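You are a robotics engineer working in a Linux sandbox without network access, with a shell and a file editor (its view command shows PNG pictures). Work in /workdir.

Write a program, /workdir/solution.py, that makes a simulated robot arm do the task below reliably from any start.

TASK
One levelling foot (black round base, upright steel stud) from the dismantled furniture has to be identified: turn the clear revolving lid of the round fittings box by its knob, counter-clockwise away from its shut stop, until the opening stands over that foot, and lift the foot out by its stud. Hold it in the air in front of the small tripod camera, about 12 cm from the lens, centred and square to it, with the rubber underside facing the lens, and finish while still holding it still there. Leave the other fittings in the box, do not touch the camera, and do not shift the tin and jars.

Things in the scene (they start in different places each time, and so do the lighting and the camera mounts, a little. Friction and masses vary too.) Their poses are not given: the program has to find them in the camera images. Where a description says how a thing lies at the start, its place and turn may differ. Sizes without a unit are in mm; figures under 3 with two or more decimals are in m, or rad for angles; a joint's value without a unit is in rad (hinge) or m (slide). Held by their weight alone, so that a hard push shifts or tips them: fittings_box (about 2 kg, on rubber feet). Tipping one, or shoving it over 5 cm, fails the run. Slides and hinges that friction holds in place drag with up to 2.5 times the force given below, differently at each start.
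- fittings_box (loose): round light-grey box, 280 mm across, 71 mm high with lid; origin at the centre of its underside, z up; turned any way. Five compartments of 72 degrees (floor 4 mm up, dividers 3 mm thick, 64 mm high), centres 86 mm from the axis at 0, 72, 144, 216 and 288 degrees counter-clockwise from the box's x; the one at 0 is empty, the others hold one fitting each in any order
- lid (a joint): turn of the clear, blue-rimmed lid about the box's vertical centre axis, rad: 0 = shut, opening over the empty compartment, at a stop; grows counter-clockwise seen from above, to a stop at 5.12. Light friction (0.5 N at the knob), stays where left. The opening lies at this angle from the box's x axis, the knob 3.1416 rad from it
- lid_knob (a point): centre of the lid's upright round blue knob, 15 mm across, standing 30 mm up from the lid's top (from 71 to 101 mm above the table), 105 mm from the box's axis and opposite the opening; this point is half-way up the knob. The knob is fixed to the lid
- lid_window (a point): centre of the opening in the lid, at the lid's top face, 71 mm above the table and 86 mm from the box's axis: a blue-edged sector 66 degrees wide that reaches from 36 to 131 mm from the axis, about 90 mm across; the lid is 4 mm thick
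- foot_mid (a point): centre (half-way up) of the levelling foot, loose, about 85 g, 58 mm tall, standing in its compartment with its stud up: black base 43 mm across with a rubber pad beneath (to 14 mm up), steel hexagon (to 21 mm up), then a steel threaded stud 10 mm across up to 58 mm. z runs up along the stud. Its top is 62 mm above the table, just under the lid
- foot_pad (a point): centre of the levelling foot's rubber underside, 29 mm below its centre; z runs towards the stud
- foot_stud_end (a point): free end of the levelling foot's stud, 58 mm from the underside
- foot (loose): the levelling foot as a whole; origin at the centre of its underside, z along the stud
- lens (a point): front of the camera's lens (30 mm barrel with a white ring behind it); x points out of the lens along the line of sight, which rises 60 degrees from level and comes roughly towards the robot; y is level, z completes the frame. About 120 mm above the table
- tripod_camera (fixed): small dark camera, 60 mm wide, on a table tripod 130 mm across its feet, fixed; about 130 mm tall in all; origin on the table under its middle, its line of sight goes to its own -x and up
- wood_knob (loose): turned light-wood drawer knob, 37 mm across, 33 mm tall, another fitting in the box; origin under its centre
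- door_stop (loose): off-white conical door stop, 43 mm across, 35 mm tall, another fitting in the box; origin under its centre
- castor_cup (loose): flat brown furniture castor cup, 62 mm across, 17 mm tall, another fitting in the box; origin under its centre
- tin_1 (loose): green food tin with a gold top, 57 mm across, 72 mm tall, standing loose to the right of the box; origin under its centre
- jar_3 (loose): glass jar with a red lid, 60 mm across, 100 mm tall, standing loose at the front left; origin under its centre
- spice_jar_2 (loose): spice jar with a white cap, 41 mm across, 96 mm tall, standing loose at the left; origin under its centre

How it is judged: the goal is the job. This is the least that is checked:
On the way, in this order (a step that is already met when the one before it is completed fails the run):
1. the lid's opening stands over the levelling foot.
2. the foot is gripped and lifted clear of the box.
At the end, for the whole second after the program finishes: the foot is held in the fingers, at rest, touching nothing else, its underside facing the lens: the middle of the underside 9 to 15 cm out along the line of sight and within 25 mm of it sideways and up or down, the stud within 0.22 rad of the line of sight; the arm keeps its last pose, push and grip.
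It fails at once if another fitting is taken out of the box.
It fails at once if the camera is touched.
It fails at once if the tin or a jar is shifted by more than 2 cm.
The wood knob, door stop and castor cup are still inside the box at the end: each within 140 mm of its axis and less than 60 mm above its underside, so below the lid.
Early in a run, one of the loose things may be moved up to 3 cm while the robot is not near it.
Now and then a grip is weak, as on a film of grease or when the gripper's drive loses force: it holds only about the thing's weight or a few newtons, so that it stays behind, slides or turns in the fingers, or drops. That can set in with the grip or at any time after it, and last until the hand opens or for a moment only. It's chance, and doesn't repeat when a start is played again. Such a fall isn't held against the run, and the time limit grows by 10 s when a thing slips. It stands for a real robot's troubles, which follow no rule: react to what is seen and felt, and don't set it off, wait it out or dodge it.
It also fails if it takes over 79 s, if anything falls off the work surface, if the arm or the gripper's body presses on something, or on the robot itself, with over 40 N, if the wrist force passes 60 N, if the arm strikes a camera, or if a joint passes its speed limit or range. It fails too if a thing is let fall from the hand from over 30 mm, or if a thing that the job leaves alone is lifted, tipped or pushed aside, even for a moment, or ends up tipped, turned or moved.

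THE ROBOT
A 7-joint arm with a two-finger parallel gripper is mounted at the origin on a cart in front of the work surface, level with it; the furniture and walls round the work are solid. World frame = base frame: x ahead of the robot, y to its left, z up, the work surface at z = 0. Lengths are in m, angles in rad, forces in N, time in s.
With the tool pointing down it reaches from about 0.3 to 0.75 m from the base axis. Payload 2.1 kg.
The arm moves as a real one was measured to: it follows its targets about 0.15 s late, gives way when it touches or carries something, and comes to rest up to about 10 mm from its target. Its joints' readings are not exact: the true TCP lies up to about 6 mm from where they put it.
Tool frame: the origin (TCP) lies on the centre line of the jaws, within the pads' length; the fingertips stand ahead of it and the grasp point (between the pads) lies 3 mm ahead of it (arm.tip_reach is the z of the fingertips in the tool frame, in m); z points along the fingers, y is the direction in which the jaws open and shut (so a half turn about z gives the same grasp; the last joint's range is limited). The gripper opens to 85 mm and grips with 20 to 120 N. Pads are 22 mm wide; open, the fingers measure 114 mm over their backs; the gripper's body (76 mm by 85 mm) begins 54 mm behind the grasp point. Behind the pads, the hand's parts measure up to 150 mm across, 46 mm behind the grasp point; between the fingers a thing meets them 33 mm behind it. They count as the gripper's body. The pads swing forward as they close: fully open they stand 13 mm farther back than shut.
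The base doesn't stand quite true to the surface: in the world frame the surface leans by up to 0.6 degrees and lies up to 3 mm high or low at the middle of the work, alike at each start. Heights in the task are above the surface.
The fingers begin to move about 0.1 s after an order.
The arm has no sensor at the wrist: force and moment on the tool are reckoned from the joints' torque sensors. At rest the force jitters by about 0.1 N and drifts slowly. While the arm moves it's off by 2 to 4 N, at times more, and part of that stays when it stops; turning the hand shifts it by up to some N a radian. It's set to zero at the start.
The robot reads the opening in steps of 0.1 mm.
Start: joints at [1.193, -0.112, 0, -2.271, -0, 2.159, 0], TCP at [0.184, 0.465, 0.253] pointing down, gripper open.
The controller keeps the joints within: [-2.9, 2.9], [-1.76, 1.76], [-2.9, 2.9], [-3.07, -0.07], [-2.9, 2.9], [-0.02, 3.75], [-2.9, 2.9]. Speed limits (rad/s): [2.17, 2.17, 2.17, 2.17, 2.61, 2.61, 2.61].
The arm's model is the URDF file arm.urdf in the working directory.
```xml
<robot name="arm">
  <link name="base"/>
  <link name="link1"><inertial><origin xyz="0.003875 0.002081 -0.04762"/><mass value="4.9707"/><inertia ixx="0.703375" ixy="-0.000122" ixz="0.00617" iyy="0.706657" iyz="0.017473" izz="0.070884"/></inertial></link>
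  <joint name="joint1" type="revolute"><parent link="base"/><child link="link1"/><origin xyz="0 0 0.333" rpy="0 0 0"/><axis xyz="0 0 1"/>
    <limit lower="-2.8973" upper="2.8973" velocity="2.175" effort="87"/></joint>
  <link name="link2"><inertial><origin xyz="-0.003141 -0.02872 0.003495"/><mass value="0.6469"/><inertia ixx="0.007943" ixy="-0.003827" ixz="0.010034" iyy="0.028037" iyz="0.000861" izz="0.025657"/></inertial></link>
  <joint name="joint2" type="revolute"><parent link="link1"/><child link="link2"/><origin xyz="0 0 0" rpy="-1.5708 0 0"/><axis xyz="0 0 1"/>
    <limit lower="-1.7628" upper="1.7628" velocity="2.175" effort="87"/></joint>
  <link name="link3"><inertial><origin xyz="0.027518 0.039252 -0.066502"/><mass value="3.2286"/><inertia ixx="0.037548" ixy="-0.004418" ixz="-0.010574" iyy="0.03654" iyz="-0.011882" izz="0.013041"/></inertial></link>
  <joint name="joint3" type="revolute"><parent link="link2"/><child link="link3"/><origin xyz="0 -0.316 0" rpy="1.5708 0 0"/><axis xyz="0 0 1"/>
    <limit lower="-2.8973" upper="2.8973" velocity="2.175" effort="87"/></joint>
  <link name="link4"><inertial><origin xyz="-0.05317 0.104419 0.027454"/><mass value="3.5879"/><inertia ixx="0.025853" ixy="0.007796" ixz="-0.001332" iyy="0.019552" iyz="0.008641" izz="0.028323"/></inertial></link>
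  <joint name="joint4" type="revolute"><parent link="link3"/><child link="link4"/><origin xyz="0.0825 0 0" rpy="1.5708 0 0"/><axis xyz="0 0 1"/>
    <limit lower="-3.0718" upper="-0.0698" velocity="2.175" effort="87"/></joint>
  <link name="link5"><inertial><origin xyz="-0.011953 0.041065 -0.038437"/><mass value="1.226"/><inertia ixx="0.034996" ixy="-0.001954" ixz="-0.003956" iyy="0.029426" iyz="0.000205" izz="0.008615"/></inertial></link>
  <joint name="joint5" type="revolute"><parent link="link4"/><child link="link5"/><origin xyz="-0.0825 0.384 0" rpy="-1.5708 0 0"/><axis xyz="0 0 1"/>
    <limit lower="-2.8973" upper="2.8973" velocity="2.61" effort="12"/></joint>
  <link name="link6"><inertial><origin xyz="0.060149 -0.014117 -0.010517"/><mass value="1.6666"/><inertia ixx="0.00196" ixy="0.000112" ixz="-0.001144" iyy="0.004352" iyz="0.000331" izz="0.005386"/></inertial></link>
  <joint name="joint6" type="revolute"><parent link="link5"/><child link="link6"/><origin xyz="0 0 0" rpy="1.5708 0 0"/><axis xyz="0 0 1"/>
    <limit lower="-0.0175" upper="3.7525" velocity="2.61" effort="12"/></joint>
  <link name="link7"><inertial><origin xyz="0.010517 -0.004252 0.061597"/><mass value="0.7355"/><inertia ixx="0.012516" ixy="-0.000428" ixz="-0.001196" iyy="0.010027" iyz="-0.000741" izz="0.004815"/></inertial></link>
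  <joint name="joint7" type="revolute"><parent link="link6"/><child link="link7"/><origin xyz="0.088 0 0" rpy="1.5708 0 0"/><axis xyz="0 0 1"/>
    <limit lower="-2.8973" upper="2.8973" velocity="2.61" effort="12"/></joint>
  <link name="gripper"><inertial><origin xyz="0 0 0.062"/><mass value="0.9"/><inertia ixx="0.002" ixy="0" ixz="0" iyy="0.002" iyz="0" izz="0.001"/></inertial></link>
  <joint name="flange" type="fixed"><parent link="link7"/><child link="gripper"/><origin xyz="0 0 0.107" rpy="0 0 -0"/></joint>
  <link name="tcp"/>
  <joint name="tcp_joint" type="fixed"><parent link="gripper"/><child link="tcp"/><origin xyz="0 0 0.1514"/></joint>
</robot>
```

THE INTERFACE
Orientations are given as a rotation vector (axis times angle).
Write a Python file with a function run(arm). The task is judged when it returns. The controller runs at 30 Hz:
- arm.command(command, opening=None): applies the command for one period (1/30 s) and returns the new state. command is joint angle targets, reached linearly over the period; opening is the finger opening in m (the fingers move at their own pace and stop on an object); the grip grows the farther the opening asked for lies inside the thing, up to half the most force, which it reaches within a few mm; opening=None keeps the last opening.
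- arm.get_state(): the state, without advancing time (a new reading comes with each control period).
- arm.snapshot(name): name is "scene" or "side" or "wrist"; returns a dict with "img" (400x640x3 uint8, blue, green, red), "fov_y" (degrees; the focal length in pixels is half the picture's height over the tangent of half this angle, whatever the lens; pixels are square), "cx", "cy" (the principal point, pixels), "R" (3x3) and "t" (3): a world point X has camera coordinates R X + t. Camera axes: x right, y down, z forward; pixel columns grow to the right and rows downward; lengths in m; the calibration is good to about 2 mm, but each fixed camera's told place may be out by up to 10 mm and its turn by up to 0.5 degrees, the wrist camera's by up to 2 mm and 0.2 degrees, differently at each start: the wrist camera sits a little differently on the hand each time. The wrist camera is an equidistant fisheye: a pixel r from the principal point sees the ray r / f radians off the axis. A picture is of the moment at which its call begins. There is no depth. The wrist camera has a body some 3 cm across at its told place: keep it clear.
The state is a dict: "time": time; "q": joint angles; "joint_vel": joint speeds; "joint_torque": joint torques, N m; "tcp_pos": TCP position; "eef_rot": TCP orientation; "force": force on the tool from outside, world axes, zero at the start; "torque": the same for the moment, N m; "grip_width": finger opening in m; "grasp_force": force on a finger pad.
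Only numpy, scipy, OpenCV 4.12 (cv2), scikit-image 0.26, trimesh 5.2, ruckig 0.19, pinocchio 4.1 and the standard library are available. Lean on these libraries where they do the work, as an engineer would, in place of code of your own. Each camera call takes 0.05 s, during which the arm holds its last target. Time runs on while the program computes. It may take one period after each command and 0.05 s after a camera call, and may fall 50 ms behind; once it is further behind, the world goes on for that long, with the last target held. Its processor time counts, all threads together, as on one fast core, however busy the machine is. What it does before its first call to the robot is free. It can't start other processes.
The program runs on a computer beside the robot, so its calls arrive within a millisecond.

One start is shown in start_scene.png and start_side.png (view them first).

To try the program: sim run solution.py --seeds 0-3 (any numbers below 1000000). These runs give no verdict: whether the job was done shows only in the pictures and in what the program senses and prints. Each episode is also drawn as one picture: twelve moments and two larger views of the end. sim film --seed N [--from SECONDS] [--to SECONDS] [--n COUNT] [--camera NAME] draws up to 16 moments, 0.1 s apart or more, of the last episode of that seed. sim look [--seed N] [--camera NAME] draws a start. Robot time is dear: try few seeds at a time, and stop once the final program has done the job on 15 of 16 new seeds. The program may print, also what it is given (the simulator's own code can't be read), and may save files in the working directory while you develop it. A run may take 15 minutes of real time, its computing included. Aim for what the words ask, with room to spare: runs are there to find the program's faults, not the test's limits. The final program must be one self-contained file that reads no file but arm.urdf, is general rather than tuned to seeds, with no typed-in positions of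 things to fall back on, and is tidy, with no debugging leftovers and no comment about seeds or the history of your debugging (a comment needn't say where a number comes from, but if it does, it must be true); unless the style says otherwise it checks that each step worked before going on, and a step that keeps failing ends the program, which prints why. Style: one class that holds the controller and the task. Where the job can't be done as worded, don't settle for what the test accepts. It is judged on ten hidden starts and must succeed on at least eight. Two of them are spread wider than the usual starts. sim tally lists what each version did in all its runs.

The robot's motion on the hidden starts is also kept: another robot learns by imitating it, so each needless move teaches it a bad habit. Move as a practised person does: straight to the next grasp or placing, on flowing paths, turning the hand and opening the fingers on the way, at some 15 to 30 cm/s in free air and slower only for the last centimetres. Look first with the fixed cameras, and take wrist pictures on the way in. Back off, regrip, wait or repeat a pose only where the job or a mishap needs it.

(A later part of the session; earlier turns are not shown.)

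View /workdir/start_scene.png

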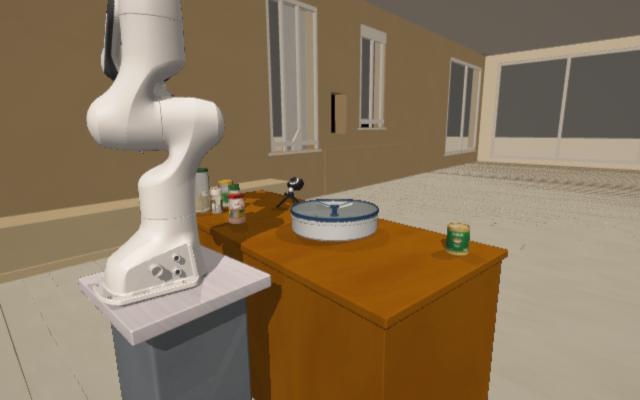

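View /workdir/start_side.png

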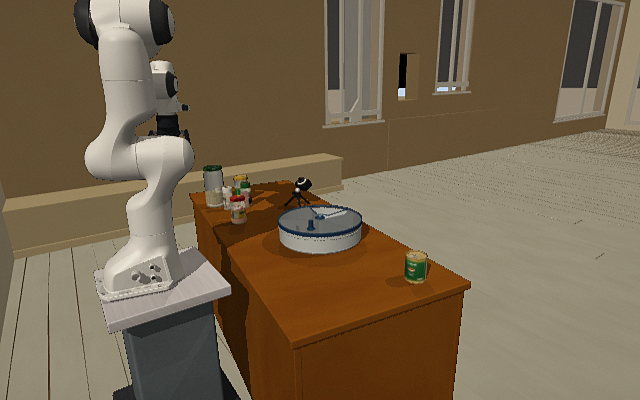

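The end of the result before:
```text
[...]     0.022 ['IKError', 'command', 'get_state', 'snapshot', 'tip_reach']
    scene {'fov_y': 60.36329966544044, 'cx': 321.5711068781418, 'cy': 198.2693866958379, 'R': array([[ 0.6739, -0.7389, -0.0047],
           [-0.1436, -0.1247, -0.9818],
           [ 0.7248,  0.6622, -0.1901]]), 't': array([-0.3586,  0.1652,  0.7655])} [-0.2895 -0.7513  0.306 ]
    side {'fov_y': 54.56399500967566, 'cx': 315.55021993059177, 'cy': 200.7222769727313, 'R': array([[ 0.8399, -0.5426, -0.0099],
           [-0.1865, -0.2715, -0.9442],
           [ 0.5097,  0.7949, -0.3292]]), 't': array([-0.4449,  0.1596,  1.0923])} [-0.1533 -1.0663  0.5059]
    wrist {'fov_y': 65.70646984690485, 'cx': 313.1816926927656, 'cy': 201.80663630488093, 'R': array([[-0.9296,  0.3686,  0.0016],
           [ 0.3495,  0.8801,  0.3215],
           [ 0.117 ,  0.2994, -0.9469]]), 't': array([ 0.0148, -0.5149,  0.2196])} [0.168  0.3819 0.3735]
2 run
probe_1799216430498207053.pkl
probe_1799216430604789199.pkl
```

```bash
cd /workdir; cat > dev/t0.py <<'E'
import cv2,numpy as np,pickle,glob
rows=[]
for f in sorted(glob.glob('data/probe*')):
    s,d=pickle.load(open(f,'rb'))
    rows.append(np.hstack([cv2.resize(d['scene']['img'][160:280,240:480],None,fx=4,fy=4,interpolation=cv2.INTER_CUBIC),cv2.resize(d['side']['img'][155:275,240:480],None,fx=4,fy=4,interpolation=cv2.INTER_CUBIC)]))
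    def bp(c,u,v,z):
        f=200/np.tan(np.radians(c['fov_y']/2));R=np.array(c['R']);o=-R.T@c['t'];r=R.T@[(u-c['cx'])/f,(v-c['cy'])/f,1];return (o+r*(z-o[2])/r[2]).round(3)
    c=d['side']
    print([bp(c,*p) for p in [(348,223,.071),(290,204,0),(430,272,0),(292,327,0),(472,274,0),(193,189,0),(312,177,0),(318,200,.071),(301,188,0),(249,222,0)]])
cv2.imwrite('m.png',np.vstack(rows))
E
python dev/t0.py
```

View /workdir/m.png

```text
[array([ 0.491, -0.236,  0.071]), array([0.527, 0.179, 0.   ]), array([ 0.57 , -0.481,  0.   ]), array([ 0.163, -0.478,  0.   ]), array([ 0.651, -0.548,  0.   ]), array([0.272, 0.591, 0.   ]), array([0.804, 0.456, 0.   ]), array([ 0.531, -0.015,  0.071]), array([0.669, 0.333, 0.   ]), array([0.321, 0.098, 0.   ])]
[array([ 0.502, -0.206,  0.071]), array([0.565, 0.262, 0.   ]), array([ 0.565, -0.47 ,  0.   ]), array([ 0.154, -0.466,  0.   ]), array([ 0.643, -0.539,  0.   ]), array([0.312, 0.756, 0.   ]), array([0.889, 0.597, 0.   ]), array([0.561, 0.045, 0.071]), array([0.73 , 0.447, 0.   ]), array([0.34 , 0.167, 0.   ])]
```

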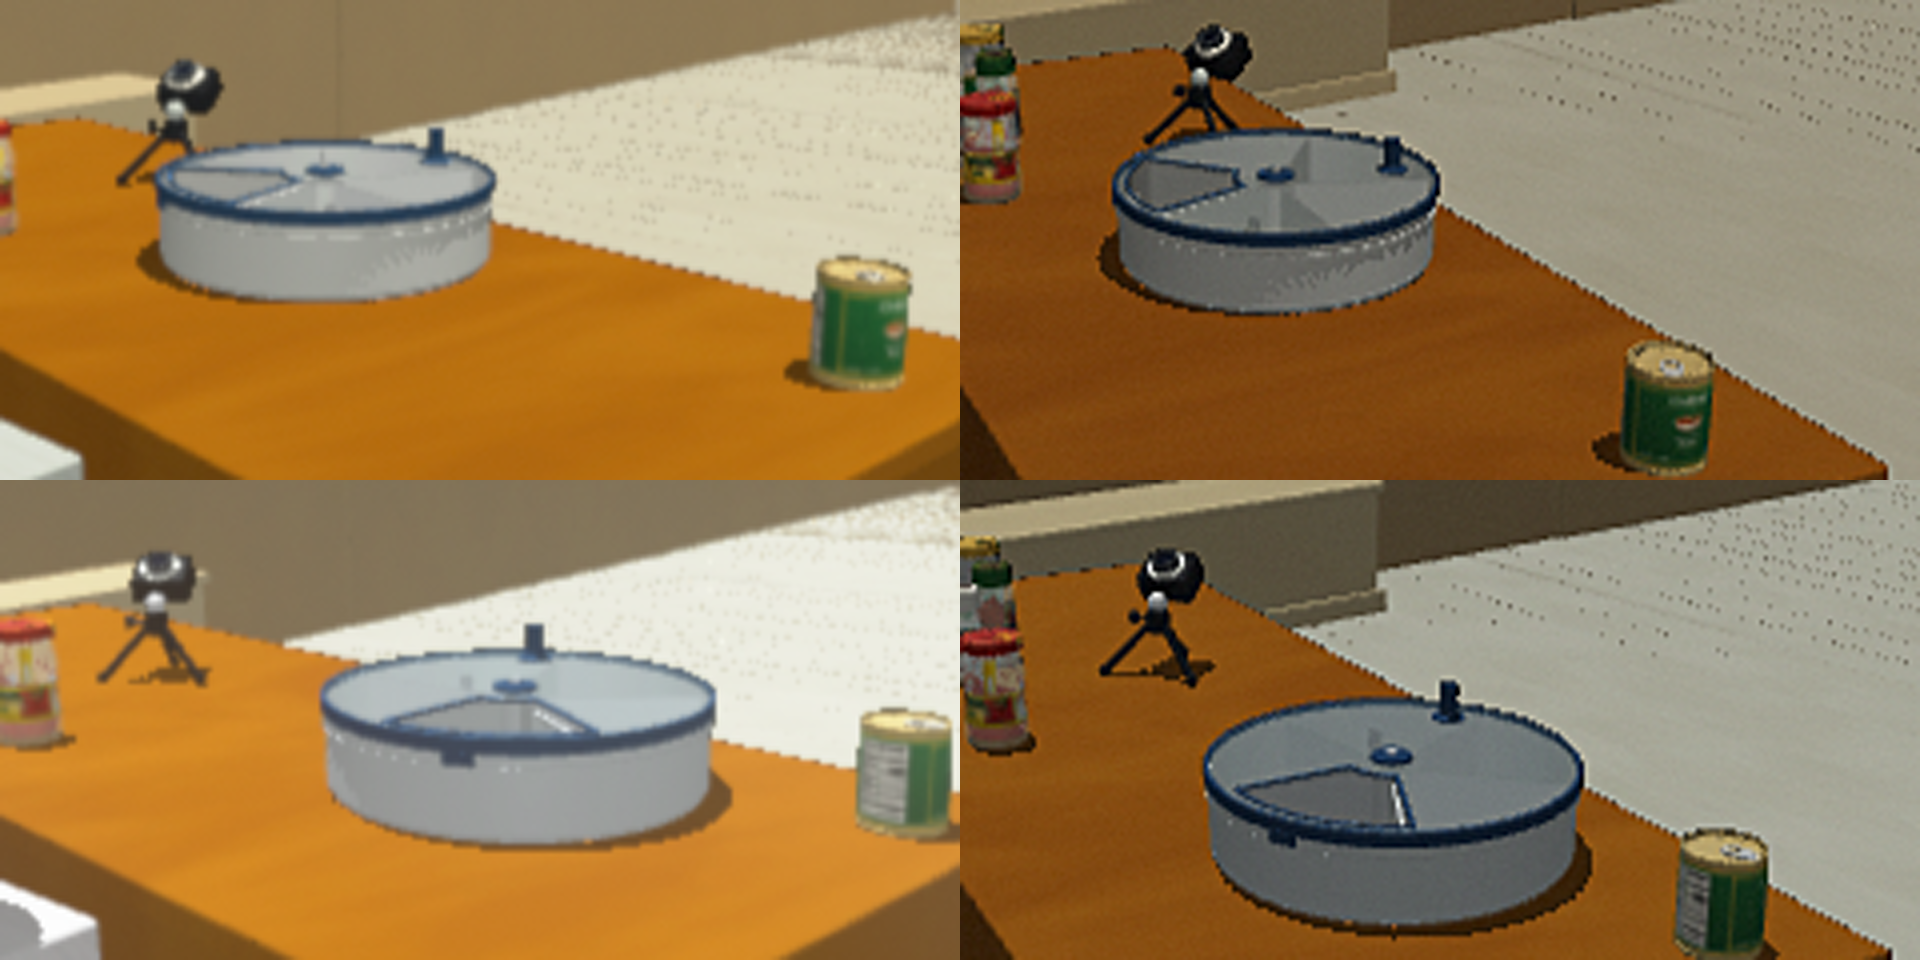

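```bash
cd /workdir; rm data/*; cat > dev/fly.py <<'E'
import numpy as np, pickle, time, pinocchio as pin
from scipy.spatial.transform import Rotation as Rot
m=pin.buildModelFromUrdf('arm.urdf');dt=m.createData();F=m.getFrameId('tcp')
def ik(q,p,R):
    for _ in range(30):
        pin.framesForwardKinematics(m,dt,q);M=dt.oMf[F]
        e=np.r_[p-M.translation,pin.log3(R@M.rotation.T)]
        if np.abs(e).max()<1e-6:break
        J=pin.computeFrameJacobian(m,dt,q,F,pin.LOCAL_WORLD_ALIGNED)
        q=q+J.T@np.linalg.solve(J@J.T+1e-5*np.eye(6),e)
    return q
def down(y): return Rot.from_euler('z',y).as_matrix()@np.diag([1,-1,-1.])
def run(arm):
    s=arm.get_state();q=s['q'].copy()
    D={n:arm.snapshot(n) for n in('scene','side')};W=[];L=[]
    cur=np.r_[s['tcp_pos'],1.193]
    for g,T in[((.40,.27,.26,.5),1.6),((.46,.08,.25,0),1.4),((.48,-.12,.24,0),1.4),((.48,-.12,.15,0),1.0)]:
        g=np.array(g);n=int(T*30)
        for i in range(1,n+12):
            u=min(i/n,1);u=u**3*(10-15*u+6*u*u);x=cur+(g-cur)*u
            q=ik(q,x[:3],down(x[3]));s=arm.command(q);L.append((q,s))
            if i in(n//2,n*3//4,n+11):W.append((arm.get_state(),arm.snapshot('wrist')))
        cur=g;print(g,s['tcp_pos'].round(4),s['force'].round(1))
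    for o in(.03,.014,.0):
        for i in range(25): s=arm.command(q,o);L.append((q,s))
        W.append((s,arm.snapshot('wrist')))
    D2={n:arm.snapshot(n) for n in('scene','side')}
    f=f'data/fly_{time.time_ns()}.pkl';print(f)
    pickle.dump((D,W,L,D2),open(f,'wb'))
E
sim run dev/fly.py --seeds 0-3
```

```text
seed 0: ran (11.62 s)
  peaks (forces smoothed over 0.04 s; joint_speed as a share of its limit): {'wrist_N': 2.61, 'joint_speed': 0.2}
  printed:
    [0.4  0.27 0.26 0.5 ] [0.3962 0.2702 0.2593] [ 3.   0.3 -2.1]
    [0.46 0.08 0.25 0.  ] [0.4591 0.0818 0.2476] [ 2.5 -2.6 -1.5]
    [ 0.48 -0.12  0.24  0.  ] [ 0.4737 -0.1187  0.2403] [ 3.6 -3.1 -1. ]
    [ 0.48 -0.12  0.15  0.  ] [ 0.4755 -0.1195  0.1507] [ 3.5 -3.1 -0.6]
    data/fly_1799216518036113155.pkl
seed 1: ran (11.62 s)
  peaks (forces smoothed over 0.04 s; joint_speed as a share of its limit): {'wrist_N': 2.61, 'joint_speed': 0.2}
  printed:
    [0.4  0.27 0.26 0.5 ] [0.3962 0.2702 0.2593] [-3.2  0.4 -0.1]
    [0.46 0.08 0.25 0.  ] [0.4591 0.0818 0.2476] [-3.5  3.5 -2.1]
    [ 0.48 -0.12  0.24  0.  ] [ 0.4737 -0.1187  0.2403] [-5.   1.   0.9]
    [ 0.48 -0.12  0.15  0.  ] [ 0.4755 -0.1195  0.1507] [-4.2 -0.   1. ]
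    data/fly_1799216518056521449.pkl
seed 2: ran (11.62 s)
  peaks (forces smoothed over 0.04 s; joint_speed as a share of its limit): {'wrist_N': 2.61, 'joint_speed': 0.2}
  printed:
    [0.4  0.27 0.26 0.5 ] [0.3962 0.2702 0.2593] [-1.3 -1.3 -1.2]
    [0.46 0.08 0.25 0.  ] [0.4591 0.0818 0.2475] [-1.1 -0.9  1.4]
    [ 0.48 -0.12  0.24  0.  ] [ 0.4737 -0.1187  0.2403] [-1.7 -0.8  1.4]
    [ 0.48 -0.12  0.15  0.  ] [ 0.4755 -0.1195  0.1507] [-3.  -0.6  1. ]
    data/fly_1799216523044760877.pkl
seed 3: ran (11.62 s)
  peaks (forces smoothed over 0.04 s; joint_speed as a share of its limit): {'wrist_N': 2.61, 'joint_speed': 0.2}
  printed:
    [0.4  0.27 0.26 0.5 ] [0.3962 0.2702 0.2593] [-0.4 -2.  -2.3]
    [0.46 0.08 0.25 0.  ] [0.4591 0.0818 0.2476] [-1.3 -0.2 -2.2]
    [ 0.48 -0.12  0.24  0.  ] [ 0.4737 -0.1187  0.2403] [ 1.5 -1.1 -1.5]
    [ 0.48 -0.12  0.15  0.  ] [ 0.4755 -0.1195  0.1507] [-0.3 -2.9 -1.3]
    data/fly_1799216519154196755.pkl
seed 0 drawn, picture: /workdir/pics/film_6_0.png
seed 1 drawn, picture: /workdir/pics/film_6_1.png
seed 2 drawn, picture: /workdir/pics/film_6_2.png
seed 3 drawn, picture: /workdir/pics/film_6_3.png
4 run
```

```bash
cd /workdir; python -c "
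import cv2,numpy as np,pickle,glob
fs=sorted(glob.glob('data/fly*'))
D,W,L,_=pickle.load(open(fs[0],'rb'))
im=[w[1]['img'] for w in W]
cv2.imwrite('m.png',np.vstack([np.hstack(im[3*i:3*i+3]) for i in range(5)]))
rows=[]
for f in fs[1:]:
    D,W,L,_=pickle.load(open(f,'rb'));rows.append(np.hstack([W[i][1]['img'] for i in(2,6,8)]))
cv2.imwrite('m2.png',np.vstack(rows))
print([(round(s['grip_width'],4)) for q,s in L[-75:]])
"
```

View /workdir/m.png

View /workdir/m2.png

```text
[0.0854, 0.0854, 0.0854, 0.082, 0.0777, 0.0733, 0.0686, 0.0639, 0.0591, 0.0541, 0.0491, 0.044, 0.0387, 0.0336, 0.0304, 0.03, 0.03, 0.03, 0.03, 0.03, 0.03, 0.03, 0.03, 0.03, 0.03, 0.03, 0.03, 0.03, 0.0264, 0.0217, 0.0167, 0.0143, 0.0141, 0.014, 0.014, 0.014, 0.014, 0.014, 0.014, 0.014, 0.014, 0.014, 0.014, 0.014, 0.014, 0.014, 0.014, 0.014, 0.014, 0.014, 0.014, 0.014, 0.014, 0.0105, 0.0056, 0.0011, 0.0001, 0.0, 0.0, 0.0, 0.0, 0.0, 0.0, 0.0, 0.0, 0.0, 0.0, 0.0, 0.0, 0.0, 0.0, 0.0, 0.0, 0.0, 0.0]
```

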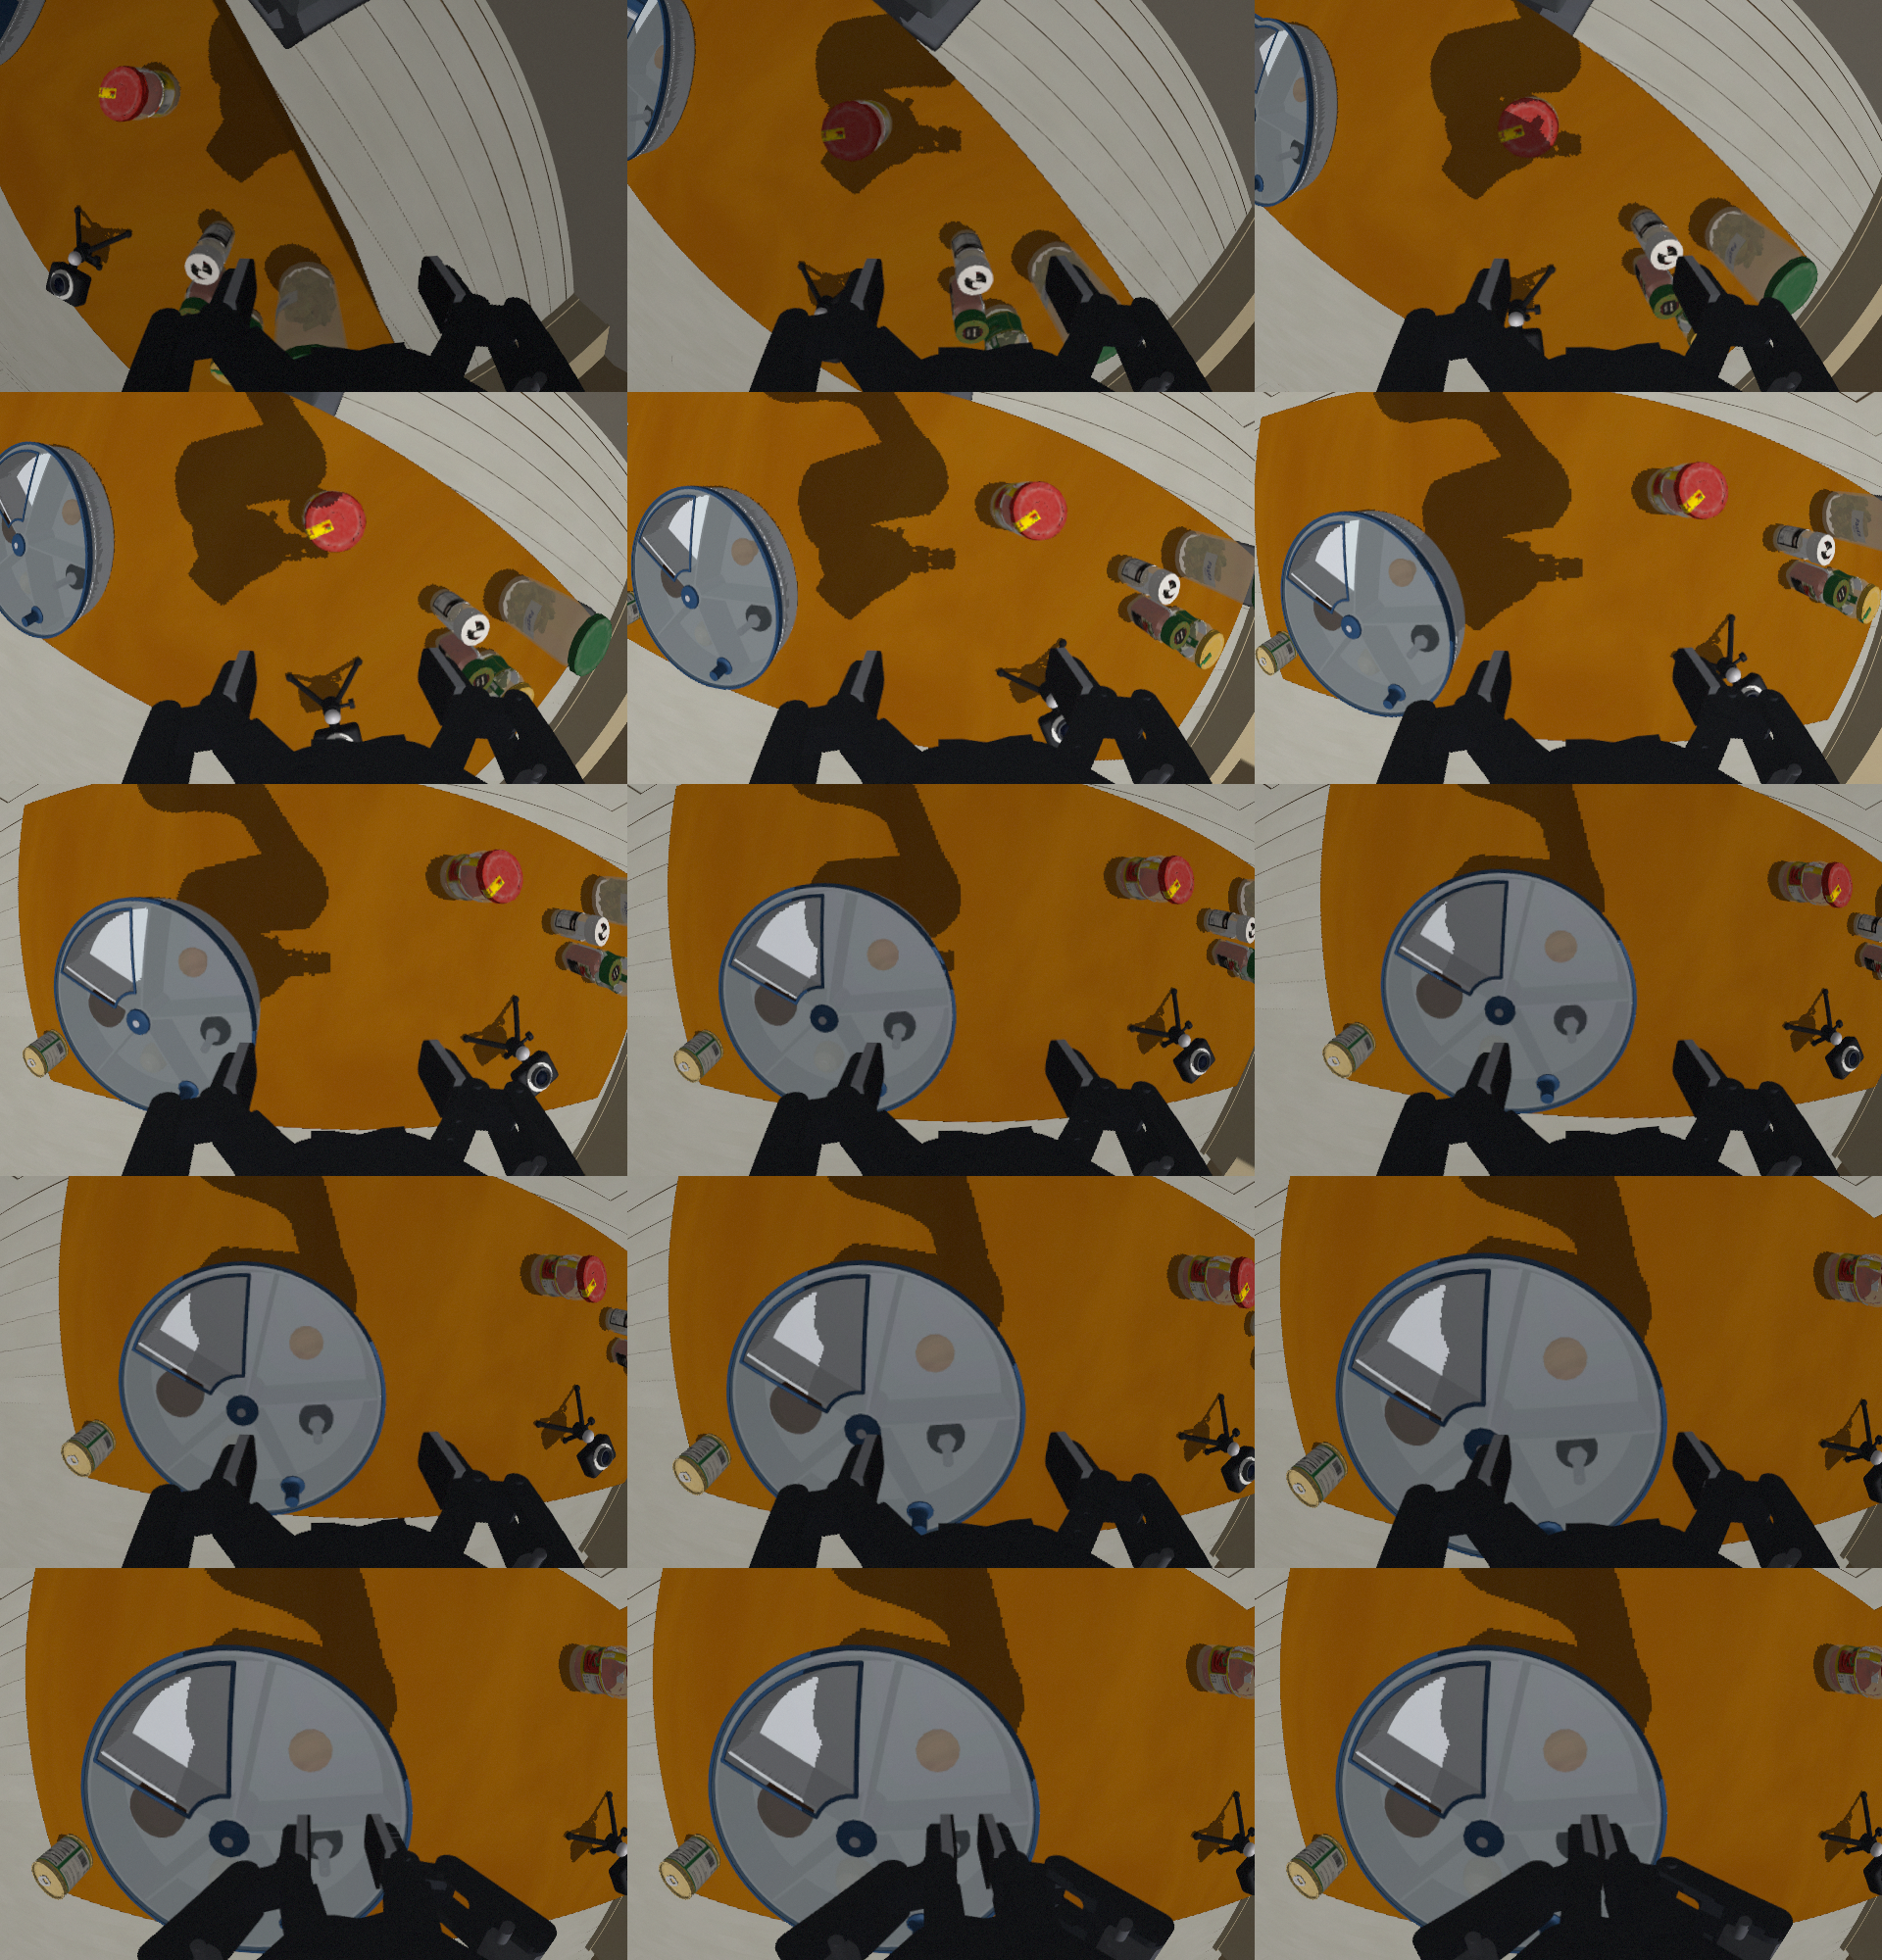

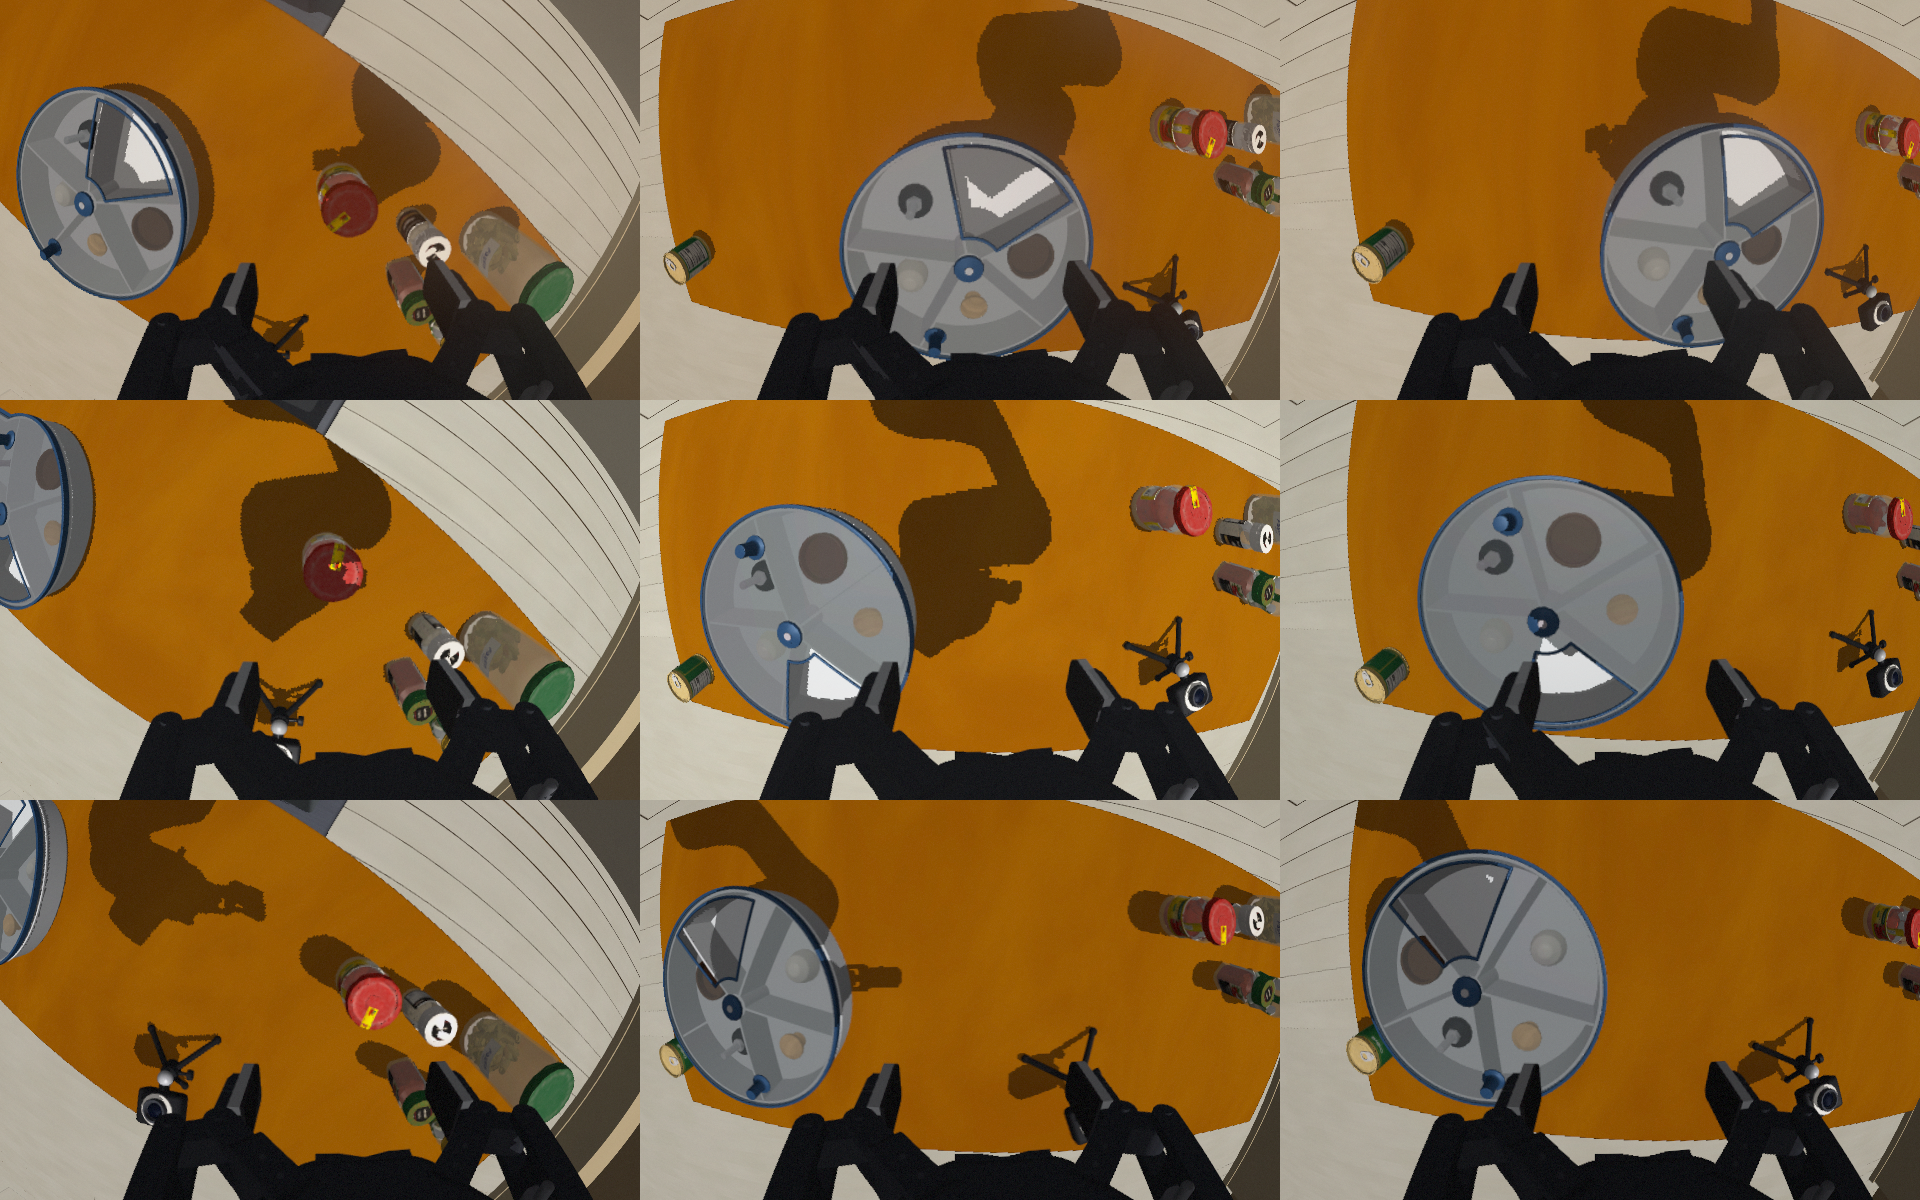

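```bash
cd /workdir; cat > dev/t1.py <<'E'
import cv2,numpy as np,pickle,glob
fs=sorted(glob.glob('data/fly*'))
def crop(im,u,v,h=45,k=5):
    im=cv2.copyMakeBorder(im,h,h,h,h,0);return cv2.resize(im[v:v+2*h,u:u+2*h],None,fx=k,fy=k,interpolation=cv2.INTER_CUBIC)
Ws=[pickle.load(open(f,'rb'))[1] for f in fs]
c=[crop(Ws[a][b][1]['img'],u,v) for a,b,u,v in[(0,0,75,275),(0,6,540,285),(0,7,570,270),(0,8,590,270),(1,8,590,300),(2,6,545,280),(3,2,165,295),(3,8,540,285)]]
cv2.imwrite('m.png',(255*(np.vstack([np.hstack(c[:4]),np.hstack(c[4:])])/255)**.6).astype('u1'))
E
python dev/t1.py
```

View /workdir/m.png

View /workdir/pics/film_6_0.png

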